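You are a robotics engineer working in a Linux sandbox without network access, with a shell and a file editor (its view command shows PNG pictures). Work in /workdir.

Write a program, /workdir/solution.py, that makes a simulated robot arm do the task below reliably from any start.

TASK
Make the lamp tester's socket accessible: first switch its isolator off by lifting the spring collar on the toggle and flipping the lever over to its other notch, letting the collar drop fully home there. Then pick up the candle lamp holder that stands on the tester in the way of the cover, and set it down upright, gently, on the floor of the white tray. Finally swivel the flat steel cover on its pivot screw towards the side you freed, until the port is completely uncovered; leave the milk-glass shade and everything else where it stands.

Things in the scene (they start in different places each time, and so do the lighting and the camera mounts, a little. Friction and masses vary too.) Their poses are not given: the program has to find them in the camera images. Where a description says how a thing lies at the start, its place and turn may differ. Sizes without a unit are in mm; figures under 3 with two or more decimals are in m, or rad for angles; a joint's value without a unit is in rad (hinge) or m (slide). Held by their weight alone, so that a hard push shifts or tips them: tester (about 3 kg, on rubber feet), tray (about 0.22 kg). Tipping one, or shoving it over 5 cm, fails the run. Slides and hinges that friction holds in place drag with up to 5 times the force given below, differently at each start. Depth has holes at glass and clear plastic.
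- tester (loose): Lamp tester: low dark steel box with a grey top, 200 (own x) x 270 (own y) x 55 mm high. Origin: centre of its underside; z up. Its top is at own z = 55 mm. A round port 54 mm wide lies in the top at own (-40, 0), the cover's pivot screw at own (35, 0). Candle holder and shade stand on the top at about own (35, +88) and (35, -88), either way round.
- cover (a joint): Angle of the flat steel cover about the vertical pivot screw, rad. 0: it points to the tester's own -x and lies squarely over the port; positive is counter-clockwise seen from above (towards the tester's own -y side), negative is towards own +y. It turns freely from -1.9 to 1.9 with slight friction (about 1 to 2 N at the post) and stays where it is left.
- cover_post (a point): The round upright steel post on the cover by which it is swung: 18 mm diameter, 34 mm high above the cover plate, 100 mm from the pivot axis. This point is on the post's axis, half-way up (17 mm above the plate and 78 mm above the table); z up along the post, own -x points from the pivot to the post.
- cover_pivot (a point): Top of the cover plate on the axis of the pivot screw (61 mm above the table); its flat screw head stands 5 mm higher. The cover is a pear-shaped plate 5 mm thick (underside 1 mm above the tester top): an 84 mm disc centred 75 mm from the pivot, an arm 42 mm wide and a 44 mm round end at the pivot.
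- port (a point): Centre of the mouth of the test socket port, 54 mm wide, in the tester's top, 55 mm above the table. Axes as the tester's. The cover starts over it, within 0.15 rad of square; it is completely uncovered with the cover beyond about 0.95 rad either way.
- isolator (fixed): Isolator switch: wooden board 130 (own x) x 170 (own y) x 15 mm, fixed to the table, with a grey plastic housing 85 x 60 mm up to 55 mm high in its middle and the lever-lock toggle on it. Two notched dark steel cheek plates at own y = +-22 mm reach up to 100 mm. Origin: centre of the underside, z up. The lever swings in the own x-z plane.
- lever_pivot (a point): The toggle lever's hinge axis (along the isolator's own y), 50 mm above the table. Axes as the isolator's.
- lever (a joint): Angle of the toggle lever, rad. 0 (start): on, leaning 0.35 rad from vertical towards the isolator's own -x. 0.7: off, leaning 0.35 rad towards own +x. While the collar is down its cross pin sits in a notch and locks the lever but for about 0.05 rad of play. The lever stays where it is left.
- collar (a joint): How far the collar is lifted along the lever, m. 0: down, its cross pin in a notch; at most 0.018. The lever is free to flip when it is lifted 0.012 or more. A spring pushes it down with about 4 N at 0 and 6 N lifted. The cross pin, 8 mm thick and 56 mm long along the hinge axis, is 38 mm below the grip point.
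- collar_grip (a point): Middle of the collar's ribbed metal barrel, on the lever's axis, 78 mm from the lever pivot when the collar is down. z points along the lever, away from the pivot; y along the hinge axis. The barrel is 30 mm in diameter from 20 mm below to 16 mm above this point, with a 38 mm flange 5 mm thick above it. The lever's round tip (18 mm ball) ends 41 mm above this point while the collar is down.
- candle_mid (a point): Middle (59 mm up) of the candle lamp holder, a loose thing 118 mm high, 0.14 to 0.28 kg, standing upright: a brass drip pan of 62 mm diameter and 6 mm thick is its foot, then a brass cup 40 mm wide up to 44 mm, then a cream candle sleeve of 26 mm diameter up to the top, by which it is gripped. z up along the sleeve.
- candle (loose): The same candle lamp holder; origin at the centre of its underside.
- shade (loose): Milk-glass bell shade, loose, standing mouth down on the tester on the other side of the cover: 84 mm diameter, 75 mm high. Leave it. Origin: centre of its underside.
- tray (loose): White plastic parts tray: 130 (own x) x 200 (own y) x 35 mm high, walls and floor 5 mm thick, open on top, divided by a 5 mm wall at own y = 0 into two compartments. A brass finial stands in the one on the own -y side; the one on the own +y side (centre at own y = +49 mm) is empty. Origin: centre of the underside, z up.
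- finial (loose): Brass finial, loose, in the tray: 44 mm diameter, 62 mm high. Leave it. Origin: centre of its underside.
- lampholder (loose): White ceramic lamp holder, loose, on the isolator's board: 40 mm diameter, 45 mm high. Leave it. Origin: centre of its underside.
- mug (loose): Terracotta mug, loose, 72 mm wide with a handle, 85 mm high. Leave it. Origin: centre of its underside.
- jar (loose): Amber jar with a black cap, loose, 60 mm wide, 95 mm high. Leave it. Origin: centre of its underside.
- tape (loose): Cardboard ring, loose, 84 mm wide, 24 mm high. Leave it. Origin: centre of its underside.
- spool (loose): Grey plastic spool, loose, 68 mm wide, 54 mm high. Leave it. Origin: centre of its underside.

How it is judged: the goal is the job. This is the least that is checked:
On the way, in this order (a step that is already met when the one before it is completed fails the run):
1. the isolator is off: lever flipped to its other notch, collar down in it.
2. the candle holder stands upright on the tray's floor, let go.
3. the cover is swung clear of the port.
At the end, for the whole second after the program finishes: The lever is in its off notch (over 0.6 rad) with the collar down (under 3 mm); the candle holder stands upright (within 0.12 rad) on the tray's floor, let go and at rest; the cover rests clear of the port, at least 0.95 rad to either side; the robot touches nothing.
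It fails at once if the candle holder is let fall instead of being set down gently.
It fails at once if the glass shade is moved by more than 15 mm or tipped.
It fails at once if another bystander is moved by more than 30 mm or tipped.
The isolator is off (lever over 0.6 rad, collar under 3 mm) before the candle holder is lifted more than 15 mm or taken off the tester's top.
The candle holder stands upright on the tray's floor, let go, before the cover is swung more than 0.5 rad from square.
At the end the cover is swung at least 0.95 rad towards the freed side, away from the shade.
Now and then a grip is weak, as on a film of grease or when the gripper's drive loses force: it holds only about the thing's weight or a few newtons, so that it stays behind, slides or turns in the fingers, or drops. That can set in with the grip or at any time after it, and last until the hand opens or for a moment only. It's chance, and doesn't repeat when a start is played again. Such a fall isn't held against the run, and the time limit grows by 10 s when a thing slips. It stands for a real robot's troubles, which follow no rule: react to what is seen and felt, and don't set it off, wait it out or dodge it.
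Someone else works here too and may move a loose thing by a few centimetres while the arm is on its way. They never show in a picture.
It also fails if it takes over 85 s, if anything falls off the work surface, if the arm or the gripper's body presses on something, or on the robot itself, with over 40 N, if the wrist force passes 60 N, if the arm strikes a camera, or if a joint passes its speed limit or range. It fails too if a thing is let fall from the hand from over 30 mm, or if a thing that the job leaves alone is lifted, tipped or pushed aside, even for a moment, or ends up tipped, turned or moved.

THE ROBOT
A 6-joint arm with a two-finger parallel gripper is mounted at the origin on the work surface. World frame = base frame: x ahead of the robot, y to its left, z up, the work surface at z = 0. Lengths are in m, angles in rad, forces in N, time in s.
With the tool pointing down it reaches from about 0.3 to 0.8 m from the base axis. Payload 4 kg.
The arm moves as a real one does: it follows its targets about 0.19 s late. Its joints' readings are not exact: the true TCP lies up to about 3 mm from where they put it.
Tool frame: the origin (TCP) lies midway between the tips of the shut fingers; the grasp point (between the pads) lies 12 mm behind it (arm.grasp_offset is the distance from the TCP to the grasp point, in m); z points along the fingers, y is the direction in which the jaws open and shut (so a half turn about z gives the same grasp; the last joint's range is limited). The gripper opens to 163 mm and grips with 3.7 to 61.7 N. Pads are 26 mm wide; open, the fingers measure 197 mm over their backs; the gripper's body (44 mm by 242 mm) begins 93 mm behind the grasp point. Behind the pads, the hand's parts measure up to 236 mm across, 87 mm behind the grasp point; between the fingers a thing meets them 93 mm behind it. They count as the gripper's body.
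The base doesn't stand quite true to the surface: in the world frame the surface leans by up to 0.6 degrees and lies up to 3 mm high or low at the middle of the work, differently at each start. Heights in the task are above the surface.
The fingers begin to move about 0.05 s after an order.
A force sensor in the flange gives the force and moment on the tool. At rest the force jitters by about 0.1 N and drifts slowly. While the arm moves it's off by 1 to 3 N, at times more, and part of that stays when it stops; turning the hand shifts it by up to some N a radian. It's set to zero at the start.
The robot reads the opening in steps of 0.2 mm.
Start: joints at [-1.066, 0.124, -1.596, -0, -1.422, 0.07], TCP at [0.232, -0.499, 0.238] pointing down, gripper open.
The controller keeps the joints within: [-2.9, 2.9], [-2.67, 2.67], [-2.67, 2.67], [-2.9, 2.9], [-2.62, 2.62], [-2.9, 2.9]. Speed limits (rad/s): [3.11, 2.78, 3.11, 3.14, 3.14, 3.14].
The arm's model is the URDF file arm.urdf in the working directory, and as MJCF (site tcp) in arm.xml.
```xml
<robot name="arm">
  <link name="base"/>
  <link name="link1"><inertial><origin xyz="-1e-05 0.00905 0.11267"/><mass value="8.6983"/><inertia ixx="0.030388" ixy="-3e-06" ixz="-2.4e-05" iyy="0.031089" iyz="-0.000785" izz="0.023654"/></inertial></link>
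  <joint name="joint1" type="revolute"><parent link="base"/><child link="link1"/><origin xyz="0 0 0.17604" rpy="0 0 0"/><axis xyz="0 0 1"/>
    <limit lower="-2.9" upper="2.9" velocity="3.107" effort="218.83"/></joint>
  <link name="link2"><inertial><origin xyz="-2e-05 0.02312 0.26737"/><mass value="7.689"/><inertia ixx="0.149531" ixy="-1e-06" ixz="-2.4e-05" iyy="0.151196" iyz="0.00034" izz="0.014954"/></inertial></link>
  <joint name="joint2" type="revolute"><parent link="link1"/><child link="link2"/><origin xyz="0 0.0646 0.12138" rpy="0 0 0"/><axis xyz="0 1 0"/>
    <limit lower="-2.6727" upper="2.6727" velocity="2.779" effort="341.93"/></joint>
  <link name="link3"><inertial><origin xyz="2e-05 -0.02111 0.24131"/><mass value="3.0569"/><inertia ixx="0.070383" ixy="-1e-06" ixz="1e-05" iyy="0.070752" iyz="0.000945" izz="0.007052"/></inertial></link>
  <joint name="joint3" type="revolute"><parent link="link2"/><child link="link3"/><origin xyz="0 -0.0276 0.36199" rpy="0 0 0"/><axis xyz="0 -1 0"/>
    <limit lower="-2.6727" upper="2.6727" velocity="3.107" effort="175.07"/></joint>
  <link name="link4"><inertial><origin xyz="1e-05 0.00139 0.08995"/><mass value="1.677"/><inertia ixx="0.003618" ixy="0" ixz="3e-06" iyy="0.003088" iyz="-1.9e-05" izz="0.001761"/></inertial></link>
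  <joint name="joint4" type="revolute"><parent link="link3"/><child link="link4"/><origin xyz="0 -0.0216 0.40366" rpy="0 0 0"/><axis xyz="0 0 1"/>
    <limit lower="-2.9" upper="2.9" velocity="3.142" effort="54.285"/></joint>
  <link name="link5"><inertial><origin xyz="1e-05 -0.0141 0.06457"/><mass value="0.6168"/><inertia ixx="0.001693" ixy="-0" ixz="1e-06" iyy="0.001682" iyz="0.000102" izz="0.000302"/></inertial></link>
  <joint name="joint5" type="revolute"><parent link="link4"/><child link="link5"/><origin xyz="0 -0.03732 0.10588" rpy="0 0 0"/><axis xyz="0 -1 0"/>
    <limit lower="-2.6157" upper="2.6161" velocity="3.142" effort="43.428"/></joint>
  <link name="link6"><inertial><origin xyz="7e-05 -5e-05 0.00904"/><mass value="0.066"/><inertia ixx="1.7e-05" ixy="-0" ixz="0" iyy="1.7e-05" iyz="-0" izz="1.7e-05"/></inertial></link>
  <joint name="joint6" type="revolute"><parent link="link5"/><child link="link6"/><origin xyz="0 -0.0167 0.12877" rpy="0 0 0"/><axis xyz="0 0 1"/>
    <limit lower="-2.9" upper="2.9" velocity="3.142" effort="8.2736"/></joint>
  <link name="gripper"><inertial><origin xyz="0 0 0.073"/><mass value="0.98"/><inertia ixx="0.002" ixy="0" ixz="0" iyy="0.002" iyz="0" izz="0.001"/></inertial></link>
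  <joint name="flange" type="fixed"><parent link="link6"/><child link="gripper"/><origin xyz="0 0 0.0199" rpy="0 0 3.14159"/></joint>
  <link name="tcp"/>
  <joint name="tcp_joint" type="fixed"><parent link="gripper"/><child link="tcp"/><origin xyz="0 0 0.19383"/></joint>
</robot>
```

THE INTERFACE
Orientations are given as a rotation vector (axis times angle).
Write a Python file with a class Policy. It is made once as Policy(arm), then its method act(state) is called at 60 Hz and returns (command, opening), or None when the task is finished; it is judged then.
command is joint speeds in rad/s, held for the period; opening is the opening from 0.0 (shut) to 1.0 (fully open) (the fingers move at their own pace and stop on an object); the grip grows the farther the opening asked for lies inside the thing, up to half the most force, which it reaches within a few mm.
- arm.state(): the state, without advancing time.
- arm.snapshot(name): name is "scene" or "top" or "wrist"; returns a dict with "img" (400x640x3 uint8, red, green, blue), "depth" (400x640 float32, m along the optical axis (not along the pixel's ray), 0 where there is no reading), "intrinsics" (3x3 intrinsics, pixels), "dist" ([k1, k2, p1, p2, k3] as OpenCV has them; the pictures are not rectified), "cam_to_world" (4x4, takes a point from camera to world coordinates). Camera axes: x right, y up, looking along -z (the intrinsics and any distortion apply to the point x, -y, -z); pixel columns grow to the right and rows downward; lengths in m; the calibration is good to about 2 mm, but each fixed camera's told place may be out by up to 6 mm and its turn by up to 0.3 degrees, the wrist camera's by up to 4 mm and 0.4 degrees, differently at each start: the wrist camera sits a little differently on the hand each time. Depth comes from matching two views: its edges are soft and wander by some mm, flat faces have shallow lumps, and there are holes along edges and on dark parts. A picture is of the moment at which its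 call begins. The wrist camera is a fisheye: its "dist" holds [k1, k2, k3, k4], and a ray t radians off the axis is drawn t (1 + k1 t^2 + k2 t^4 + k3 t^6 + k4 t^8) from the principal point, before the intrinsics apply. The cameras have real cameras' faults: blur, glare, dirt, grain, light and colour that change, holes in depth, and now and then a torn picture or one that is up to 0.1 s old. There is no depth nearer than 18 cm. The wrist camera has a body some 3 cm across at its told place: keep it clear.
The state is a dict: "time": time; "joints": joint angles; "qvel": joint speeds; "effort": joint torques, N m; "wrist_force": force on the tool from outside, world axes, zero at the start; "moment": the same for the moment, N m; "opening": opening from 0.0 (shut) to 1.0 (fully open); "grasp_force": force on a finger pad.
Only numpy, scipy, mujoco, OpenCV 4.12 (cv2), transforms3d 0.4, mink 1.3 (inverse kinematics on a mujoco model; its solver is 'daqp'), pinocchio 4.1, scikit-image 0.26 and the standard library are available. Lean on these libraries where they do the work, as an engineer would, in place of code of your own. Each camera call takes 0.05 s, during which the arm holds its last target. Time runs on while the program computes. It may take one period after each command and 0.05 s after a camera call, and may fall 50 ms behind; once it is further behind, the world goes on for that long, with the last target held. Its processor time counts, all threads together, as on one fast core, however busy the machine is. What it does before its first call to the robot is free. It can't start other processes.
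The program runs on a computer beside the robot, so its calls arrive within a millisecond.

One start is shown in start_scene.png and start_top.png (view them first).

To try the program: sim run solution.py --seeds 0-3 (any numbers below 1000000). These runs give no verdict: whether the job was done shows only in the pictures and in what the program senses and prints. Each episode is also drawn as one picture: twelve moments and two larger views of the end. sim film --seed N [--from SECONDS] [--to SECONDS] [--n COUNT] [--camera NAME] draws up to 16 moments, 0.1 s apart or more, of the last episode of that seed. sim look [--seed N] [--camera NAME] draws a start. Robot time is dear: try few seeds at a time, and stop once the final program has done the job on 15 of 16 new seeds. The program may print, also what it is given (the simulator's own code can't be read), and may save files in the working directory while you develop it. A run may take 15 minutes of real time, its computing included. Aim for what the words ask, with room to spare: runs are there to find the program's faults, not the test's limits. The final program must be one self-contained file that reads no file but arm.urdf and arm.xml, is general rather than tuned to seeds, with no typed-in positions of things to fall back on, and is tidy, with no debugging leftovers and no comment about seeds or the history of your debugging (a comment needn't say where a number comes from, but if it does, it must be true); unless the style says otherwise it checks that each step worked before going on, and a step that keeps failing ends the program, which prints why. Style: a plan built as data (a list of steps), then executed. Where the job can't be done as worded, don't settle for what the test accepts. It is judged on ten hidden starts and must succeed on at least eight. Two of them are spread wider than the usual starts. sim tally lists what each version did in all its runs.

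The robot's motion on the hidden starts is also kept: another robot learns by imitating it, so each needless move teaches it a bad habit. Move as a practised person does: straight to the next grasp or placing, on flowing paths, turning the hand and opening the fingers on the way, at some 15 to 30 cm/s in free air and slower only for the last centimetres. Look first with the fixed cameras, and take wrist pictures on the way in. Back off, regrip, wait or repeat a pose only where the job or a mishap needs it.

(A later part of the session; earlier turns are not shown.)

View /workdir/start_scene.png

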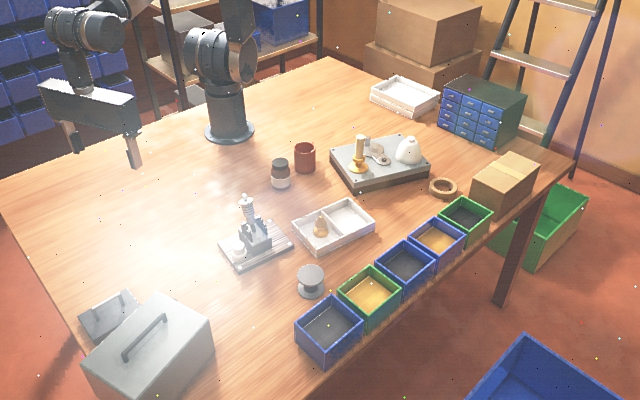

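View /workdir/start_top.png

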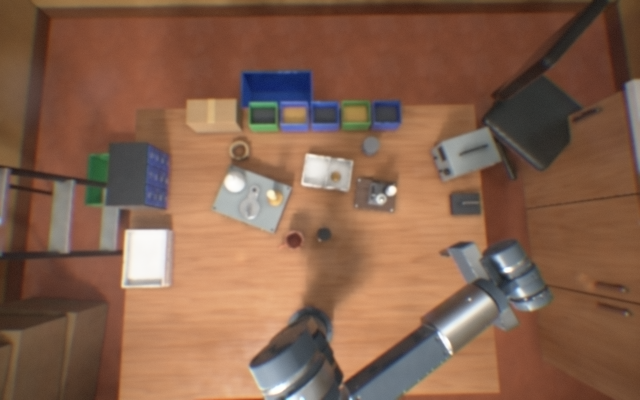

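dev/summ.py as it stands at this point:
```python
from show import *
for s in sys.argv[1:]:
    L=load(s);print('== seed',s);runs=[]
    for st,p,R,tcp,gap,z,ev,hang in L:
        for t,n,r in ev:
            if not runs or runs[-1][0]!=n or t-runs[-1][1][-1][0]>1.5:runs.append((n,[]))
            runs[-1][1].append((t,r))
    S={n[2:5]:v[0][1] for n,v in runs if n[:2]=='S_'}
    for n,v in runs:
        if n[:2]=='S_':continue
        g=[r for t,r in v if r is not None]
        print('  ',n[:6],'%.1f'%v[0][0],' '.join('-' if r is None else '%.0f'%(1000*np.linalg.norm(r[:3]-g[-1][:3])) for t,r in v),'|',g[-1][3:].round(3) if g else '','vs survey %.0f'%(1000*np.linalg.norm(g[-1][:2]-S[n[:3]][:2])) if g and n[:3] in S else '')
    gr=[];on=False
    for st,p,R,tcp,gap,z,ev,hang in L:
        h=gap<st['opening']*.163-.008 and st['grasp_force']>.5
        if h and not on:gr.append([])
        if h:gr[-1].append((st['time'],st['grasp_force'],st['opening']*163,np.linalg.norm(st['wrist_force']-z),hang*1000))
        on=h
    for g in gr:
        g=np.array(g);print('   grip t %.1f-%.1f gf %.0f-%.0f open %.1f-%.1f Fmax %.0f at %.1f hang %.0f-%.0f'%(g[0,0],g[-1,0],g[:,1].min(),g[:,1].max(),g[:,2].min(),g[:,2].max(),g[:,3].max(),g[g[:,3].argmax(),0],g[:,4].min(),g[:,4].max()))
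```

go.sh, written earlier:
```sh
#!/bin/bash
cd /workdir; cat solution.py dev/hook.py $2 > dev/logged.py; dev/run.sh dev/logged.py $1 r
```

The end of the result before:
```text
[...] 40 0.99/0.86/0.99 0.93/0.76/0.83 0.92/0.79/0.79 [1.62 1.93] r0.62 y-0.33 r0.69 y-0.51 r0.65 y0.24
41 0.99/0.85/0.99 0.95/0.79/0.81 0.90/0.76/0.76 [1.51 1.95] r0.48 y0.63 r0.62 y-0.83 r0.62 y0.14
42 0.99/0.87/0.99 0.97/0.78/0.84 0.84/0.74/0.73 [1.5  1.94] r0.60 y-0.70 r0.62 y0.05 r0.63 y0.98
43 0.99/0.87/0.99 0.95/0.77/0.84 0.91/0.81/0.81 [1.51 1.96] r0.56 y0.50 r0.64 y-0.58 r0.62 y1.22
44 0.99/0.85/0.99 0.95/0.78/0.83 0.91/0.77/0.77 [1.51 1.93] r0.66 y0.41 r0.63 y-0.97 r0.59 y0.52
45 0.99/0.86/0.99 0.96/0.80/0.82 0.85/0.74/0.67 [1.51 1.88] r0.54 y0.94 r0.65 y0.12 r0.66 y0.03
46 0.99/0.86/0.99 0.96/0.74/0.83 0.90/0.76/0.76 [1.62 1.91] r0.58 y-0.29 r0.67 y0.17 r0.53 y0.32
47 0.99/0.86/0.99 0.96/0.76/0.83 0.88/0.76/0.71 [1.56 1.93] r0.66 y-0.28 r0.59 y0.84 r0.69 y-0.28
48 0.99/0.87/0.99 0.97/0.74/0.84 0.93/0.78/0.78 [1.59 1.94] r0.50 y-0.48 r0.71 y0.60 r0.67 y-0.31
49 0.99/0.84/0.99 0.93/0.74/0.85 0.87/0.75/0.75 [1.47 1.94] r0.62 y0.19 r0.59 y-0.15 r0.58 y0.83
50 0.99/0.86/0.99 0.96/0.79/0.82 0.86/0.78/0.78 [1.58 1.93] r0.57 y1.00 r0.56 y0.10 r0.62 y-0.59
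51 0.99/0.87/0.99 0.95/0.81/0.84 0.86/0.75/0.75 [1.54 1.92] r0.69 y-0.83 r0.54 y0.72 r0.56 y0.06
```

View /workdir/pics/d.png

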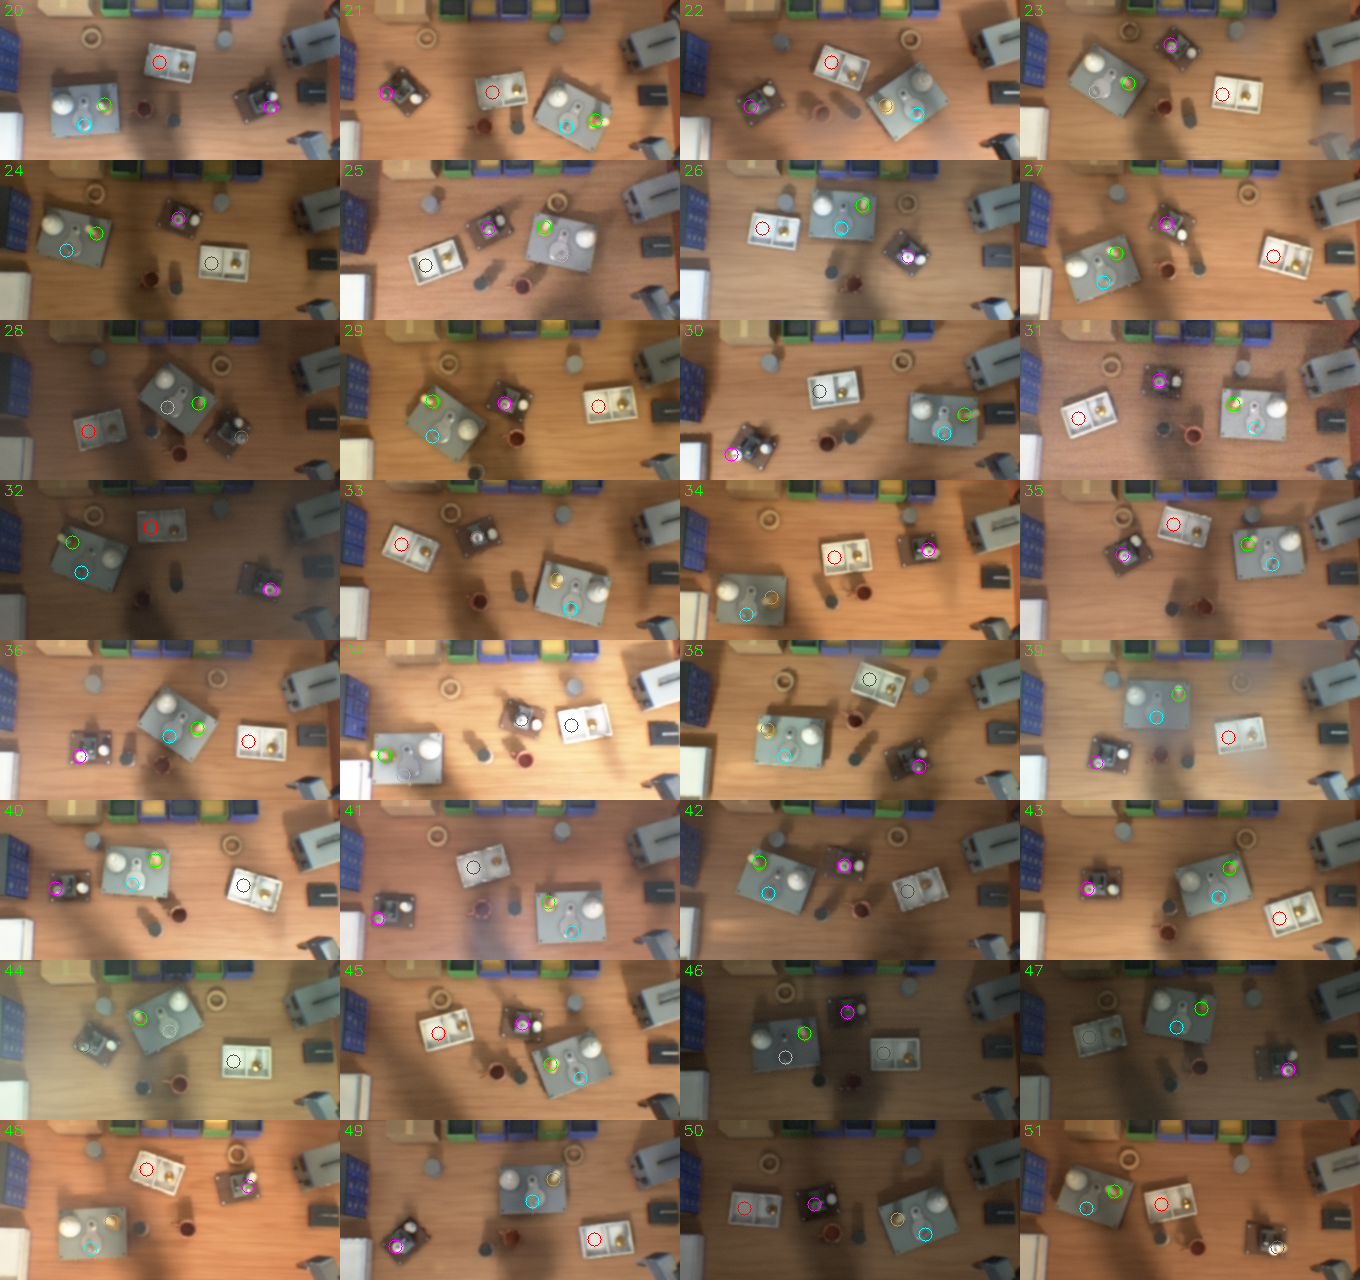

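```bash
cd /workdir; sed -i 's/(w-.2)\/163/(w+.1)\/163/' dev/weak.py; dev/go.sh 22,29 dev/weak.py; dev/go.sh 21,28,30,34,37,38,42,46 | grep -v "done:\|drawn"; python dev/summ.py 21 28 30 34 37 38 42 46
```

```text
seed 22: ran (45.87 s, 0.05 s of it while the program computed)
  peaks (forces smoothed over 0.04 s; joint_speed as a share of its limit): {'wrist_N': 19.73, 'joint_speed': 0.33}
  printed:
      0.0 s  done: look at the table
      5.1 s  done: grip the collar
      7.2 s  done: flip the lever
      8.4 s  could not leave the isolator off: the lever is not home in its off notch
     10.3 s  done: grip the collar
     12.5 s  done: flip the lever
     13.2 s  done: leave the isolator off
     17.4 s  done: grip the candle holder
     18.0 s  could not lift the candle holder: it slides in the fingers
     20.2 s  done: recover
     20.6 s  done: lift the candle holder
     23.9 s  could not set the candle holder down: the wrist camera cannot make it out
     24.0 s  done: recover
     24.5 s  could not lift the candle holder: it slides in the fingers
     26.1 s  could not recover: the fingers closed to 11 mm
     29.6 s  could not grip the candle holder: the wrist camera cannot make it out
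       found [0.83, 0.59] [ 0.42 -0.12  0.    0.  ]
       found [0.76, 0.55] [ 0.414 -0.12   0.     0.   ]
     30.0 s  done: recover
     32.5 s  could not grip the candle holder: the wrist camera cannot make it out
       found [0.63, 0.58] None
       found [0.8, 0.62] [ 0.402 -0.006  0.     0.   ]
       found [0.83, 0.69] [ 0.39  -0.006  0.     0.   ]
       found [0.26, 0.52] None
       found [0.1, 0.51] None
       found [0.14, 0.5] None
       found [0.32, 0.52] None
       found [0.47, 0.35] None
     36.2 s  could not recover: the candle holder is not to be seen at rest
     38.5 s  could not grip the candle holder: the wrist camera cannot make it out
       found [0.28, 0.61] None
       found [0.61, 0.47] None
       found [0.68, 0.64] None
       found [0.13, 0.48] None
       found [0.63, 0.65] None
       found [0.32, 0.57] None
       found [0.03, 0.63] None
       found [0.04, 0.63] None
     42.3 s  could not recover: the candle holder is not to be seen at rest
     44.6 s  could not grip the candle holder: the wrist camera cannot make it out
    Giving up: could not grip the candle holder in 4 tries (the wrist camera cannot make it out).
seed 29: ran (33.22 s, 0.07 s of it while the program computed)
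  peaks (forces smoothed over 0.04 s; joint_speed as a share of its limit): {'wrist_N': 15.52, 'joint_speed': 0.51}
  printed:
      0.0 s  done: look at the table
      4.1 s  done: grip the collar
      6.2 s  done: flip the lever
      7.4 s  could not leave the isolator off: the lever is not home in its off notch
      9.3 s  done: grip the collar
     11.5 s  done: flip the lever
     12.2 s  done: leave the isolator off
     15.4 s  done: grip the candle holder
     15.9 s  could not lift the candle holder: it slides in the fingers
     18.2 s  done: recover
     18.6 s  done: lift the candle holder
     24.0 s  done: set the candle holder down
     24.8 s  done: leave the candle holder in the tray
     29.0 s  done: grip the cover's post
     30.8 s  done: swing the cover
     31.5 s  done: leave the port uncovered
     31.9 s  done: come to rest
seed 22 drawn, picture: /workdir/pics/film_75_22.png
seed 29 drawn, picture: /workdir/pics/film_75_29.png
2 run
seed 21: ran (25.54 s, 0.21 s of it while the program computed)
  peaks (forces smoothed over 0.04 s; joint_speed as a share of its limit): {'wrist_N': 21.59, 'joint_speed': 0.45}
  printed:
seed 28: ran (22.28 s, 0.22 s of it while the program computed)
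  peaks (forces smoothed over 0.04 s; joint_speed as a share of its limit): {'wrist_N': 18.44, 'joint_speed': 0.45}
  printed:
seed 30: ran (27.12 s, 0.17 s of it while the program computed)
  peaks (forces smoothed over 0.04 s; joint_speed as a share of its limit): {'wrist_N': 23.91, 'joint_speed': 0.41}
  printed:
seed 34: ran (22.63 s, 0.22 s of it while the program computed)
  peaks (forces smoothed over 0.04 s; joint_speed as a share of its limit): {'wrist_N': 20.5, 'joint_speed': 0.48}
  printed:
seed 37: ran (26.88 s)
  peaks (forces smoothed over 0.04 s; joint_speed as a share of its limit): {'wrist_N': 17.73, 'joint_speed': 0.4}
  printed:
seed 38: ran (23.23 s, 0.07 s of it while the program computed)
  peaks (forces smoothed over 0.04 s; joint_speed as a share of its limit): {'wrist_N': 18.74, 'joint_speed': 0.41}
  printed:
seed 42: ran (25.12 s, 0.25 s of it while the program computed)
  peaks (forces smoothed over 0.04 s; joint_speed as a share of its limit): {'wrist_N': 21.0, 'joint_speed': 0.38}
  printed:
seed 46: ran (21.79 s, 0.16 s of it while the program computed)
  peaks (forces smoothed over 0.04 s; joint_speed as a share of its limit): {'wrist_N': 14.57, 'joint_speed': 0.46}
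  printed:
8 run
== seed 21
   isolat 3.1 - - - - 1 0 0 | [-0.819 -0.002  0.   ] vs survey 12
   isolat 8.5 0 | [-0.798  0.699  0.   ] vs survey 12
   candle 10.6 3 2 1 1 1 1 0 | [0.] vs survey 2
   tray_s 13.9 3 2 2 2 1 1 10 4 0 0 | [0.131] vs survey 10
   candle 18.3 0 | [0.] vs survey 440
   tester 18.9 1 2 1 2 1 1 0 | [-0.519 -0.078] vs survey 6
   tester 23.8 0 | [-0.503  1.298] vs survey 4
   grip t 5.5-7.8 gf 31-31 open 37.1-37.1 Fmax 24 at 6.8 hang 0-0
   grip t 13.1-17.5 gf 31-31 open 25.3-25.3 Fmax 11 at 17.5 hang -1-1
   grip t 21.3-23.1 gf 31-31 open 17.3-17.3 Fmax 16 at 22.9 hang 0-0
== seed 28
   isolat 0.6 - 10 8 7 6 5 4 3 2 2 0 | [ 0.899 -0.015  0.   ] vs survey 7
   isolat 7.0 0 | [ 0.918  0.7   -0.   ] vs survey 8
   candle 7.3 4 4 3 2 2 2 0 0 | [0.] vs survey 9
   tray_s 10.9 - - - - 2 2 1 0 0 0 | [0.241] vs survey 16
   candle 15.2 0 | [0.] vs survey 473
   tester 15.8 - - - 2 1 1 0 | [-0.659  0.088] vs survey 9
   tester 20.5 0 | [-0.652  1.32 ] vs survey 4
   grip t 4.1-6.3 gf 31-31 open 37.1-37.1 Fmax 19 at 5.4 hang 0-0
   grip t 10.0-14.4 gf 31-31 open 25.3-25.3 Fmax 10 at 14.4 hang -1-0
   grip t 18.2-19.9 gf 31-31 open 17.3-17.3 Fmax 20 at 18.6 hang 0-0
== seed 30
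   isolat 2.9 - - - - 2 1 0 | [-0.552 -0.022  0.001] vs survey 14
   isolat 8.5 0 | [-0.535  0.683 -0.   ] vs survey 13
   candle 10.9 2 2 1 1 0 1 0 | [0.] vs survey 2
   tray_s 14.3 - - 4 4 4 4 3 3 4 1 0 | [0.095] vs survey 10
   candle 19.3 0 | [0.] vs survey 592
   tester 20.5 3 2 2 1 1 1 0 | [-0.115 -0.071] vs survey 4
   tester 25.4 0 | [-0.119  1.269] vs survey 4
   grip t 5.7-7.8 gf 31-31 open 37.1-37.1 Fmax 22 at 7.7 hang 0-0
   grip t 13.4-18.4 gf 31-31 open 25.3-25.3 Fmax 11 at 18.4 hang -2-1
   grip t 22.9-24.7 gf 31-31 open 17.3-17.3 Fmax 18 at 24.4 hang 0-0
== seed 34
   isolat 1.1 3 3 2 1 1 1 0 | [0.166 0.004 0.   ] vs survey 8
   isolat 6.5 0 | [0.175 0.708 0.001] vs survey 8
   candle 8.2 2 - - - 1 1 0 | [0.] vs survey 13
   tray_s 11.5 3 2 1 1 1 0 0 0 | [0.138] vs survey 6
   candle 15.1 0 | [0.] vs survey 303
   tester 15.9 2 1 1 1 1 1 0 | [-0.035 -0.135] vs survey 2
   tester 20.9 0 | [-0.031  1.231] vs survey 2
   grip t 3.5-5.8 gf 31-31 open 37.1-37.1 Fmax 15 at 4.0 hang 0-0
   grip t 10.7-14.3 gf 31-31 open 25.3-25.3 Fmax 11 at 14.3 hang -2-0
   grip t 18.3-20.2 gf 31-31 open 17.3-17.3 Fmax 21 at 19.4 hang 0-0
== seed 37
   isolat 1.4 4 3 3 1 1 1 0 | [-0.349 -0.007  0.   ] vs survey 7
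   isolat 7.5 0 | [-0.342  0.692 -0.   ] vs survey 7
   candle 9.0 - - - 2 0 0 0 | [0.] vs survey 9
   tray_s 12.4 - - - - 6 5 2 3 2 2 3 1 1 0 | [0.142] vs survey 7
   candle 18.3 0 | [0.] vs survey 773
   tester 20.1 3 2 2 2 1 1 0 | [-0.017  0.135] vs survey 5
   tester 25.1 0 | [-0.006 -1.313] vs survey 5
   grip t 4.7-6.8 gf 31-31 open 37.1-37.1 Fmax 21 at 5.6 hang 0-0
   grip t 11.5-17.5 gf 31-31 open 25.3-25.3 Fmax 9 at 17.5 hang -2-0
   grip t 22.6-24.5 gf 31-31 open 17.3-17.3 Fmax 15 at 23.9 hang 0-0
== seed 38
   isolat 0.2 3 - - - 2 2 2 2 1 0 | [ 0.328 -0.005  0.001] vs survey 4
   isolat 6.6 0 | [0.358 0.691 0.001] vs survey 4
   candle 8.0 3 2 2 1 0 1 0 | [0.] vs survey 9
   tray_s 11.4 - 5 2 2 2 1 1 1 3 0 | [-0.356] vs survey 10
   candle 15.6 0 | [0.] vs survey 470
   tester 16.6 - 2 2 2 1 1 0 | [-0.065  0.077] vs survey 10
   tester 21.5 0 | [-0.057 -1.288] vs survey 9
   grip t 3.8-5.9 gf 31-31 open 37.1-37.1 Fmax 15 at 5.9 hang 0-0
   grip t 10.5-14.8 gf 31-31 open 25.3-25.3 Fmax 6 at 10.7 hang -2-0
   grip t 19.0-20.8 gf 31-31 open 17.3-17.3 Fmax 18 at 19.2 hang 0-0
== seed 42
   isolat 1.8 - 2 2 2 2 1 0 | [-0.127 -0.004 -0.   ] vs survey 5
   isolat 7.6 0 | [-0.115  0.697 -0.   ] vs survey 4
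   candle 8.3 1 1 - - 1 0 0 | [0.] vs survey 2
   tray_s 11.7 - - - 2 2 2 1 2 2 3 3 2 0 | [0.382] vs survey 9
   candle 17.2 0 | [0.] vs survey 626
   tester 18.6 1 1 1 1 1 1 0 | [-0.338 -0.036] vs survey 4
   tester 23.4 0 | [-0.303 -1.339] vs survey 6
   grip t 4.8-7.0 gf 31-31 open 37.1-37.1 Fmax 25 at 5.7 hang 0-0
   grip t 10.8-16.4 gf 31-31 open 25.3-25.3 Fmax 10 at 16.4 hang -1-1
   grip t 21.0-22.7 gf 31-31 open 17.3-17.3 Fmax 21 at 22.1 hang 0-0
== seed 46
   isolat 1.9 - 2 2 1 1 0 0 | [ 0.066 -0.012  0.   ] vs survey 3
   isolat 7.2 0 | [ 0.08   0.695 -0.   ] vs survey 4
   candle 7.4 - - - - 1 0 0 | [0.] vs survey 3
   tray_s 10.8 2 2 1 1 1 1 0 0 | [-0.005] vs survey 8
   candle 14.4 0 | [0.] vs survey 334
   tester 15.2 2 2 1 1 1 0 0 | [ 0.087 -0.011] vs survey 1
   tester 20.0 0 | [0.068 1.335] vs survey 6
   grip t 4.3-6.5 gf 31-31 open 37.1-37.1 Fmax 10 at 5.1 hang 0-0
   grip t 10.0-13.6 gf 31-31 open 25.3-25.3 Fmax 6 at 10.2 hang -2-2
   grip t 17.6-19.4 gf 31-31 open 17.3-17.3 Fmax 15 at 18.1 hang 0-0
```

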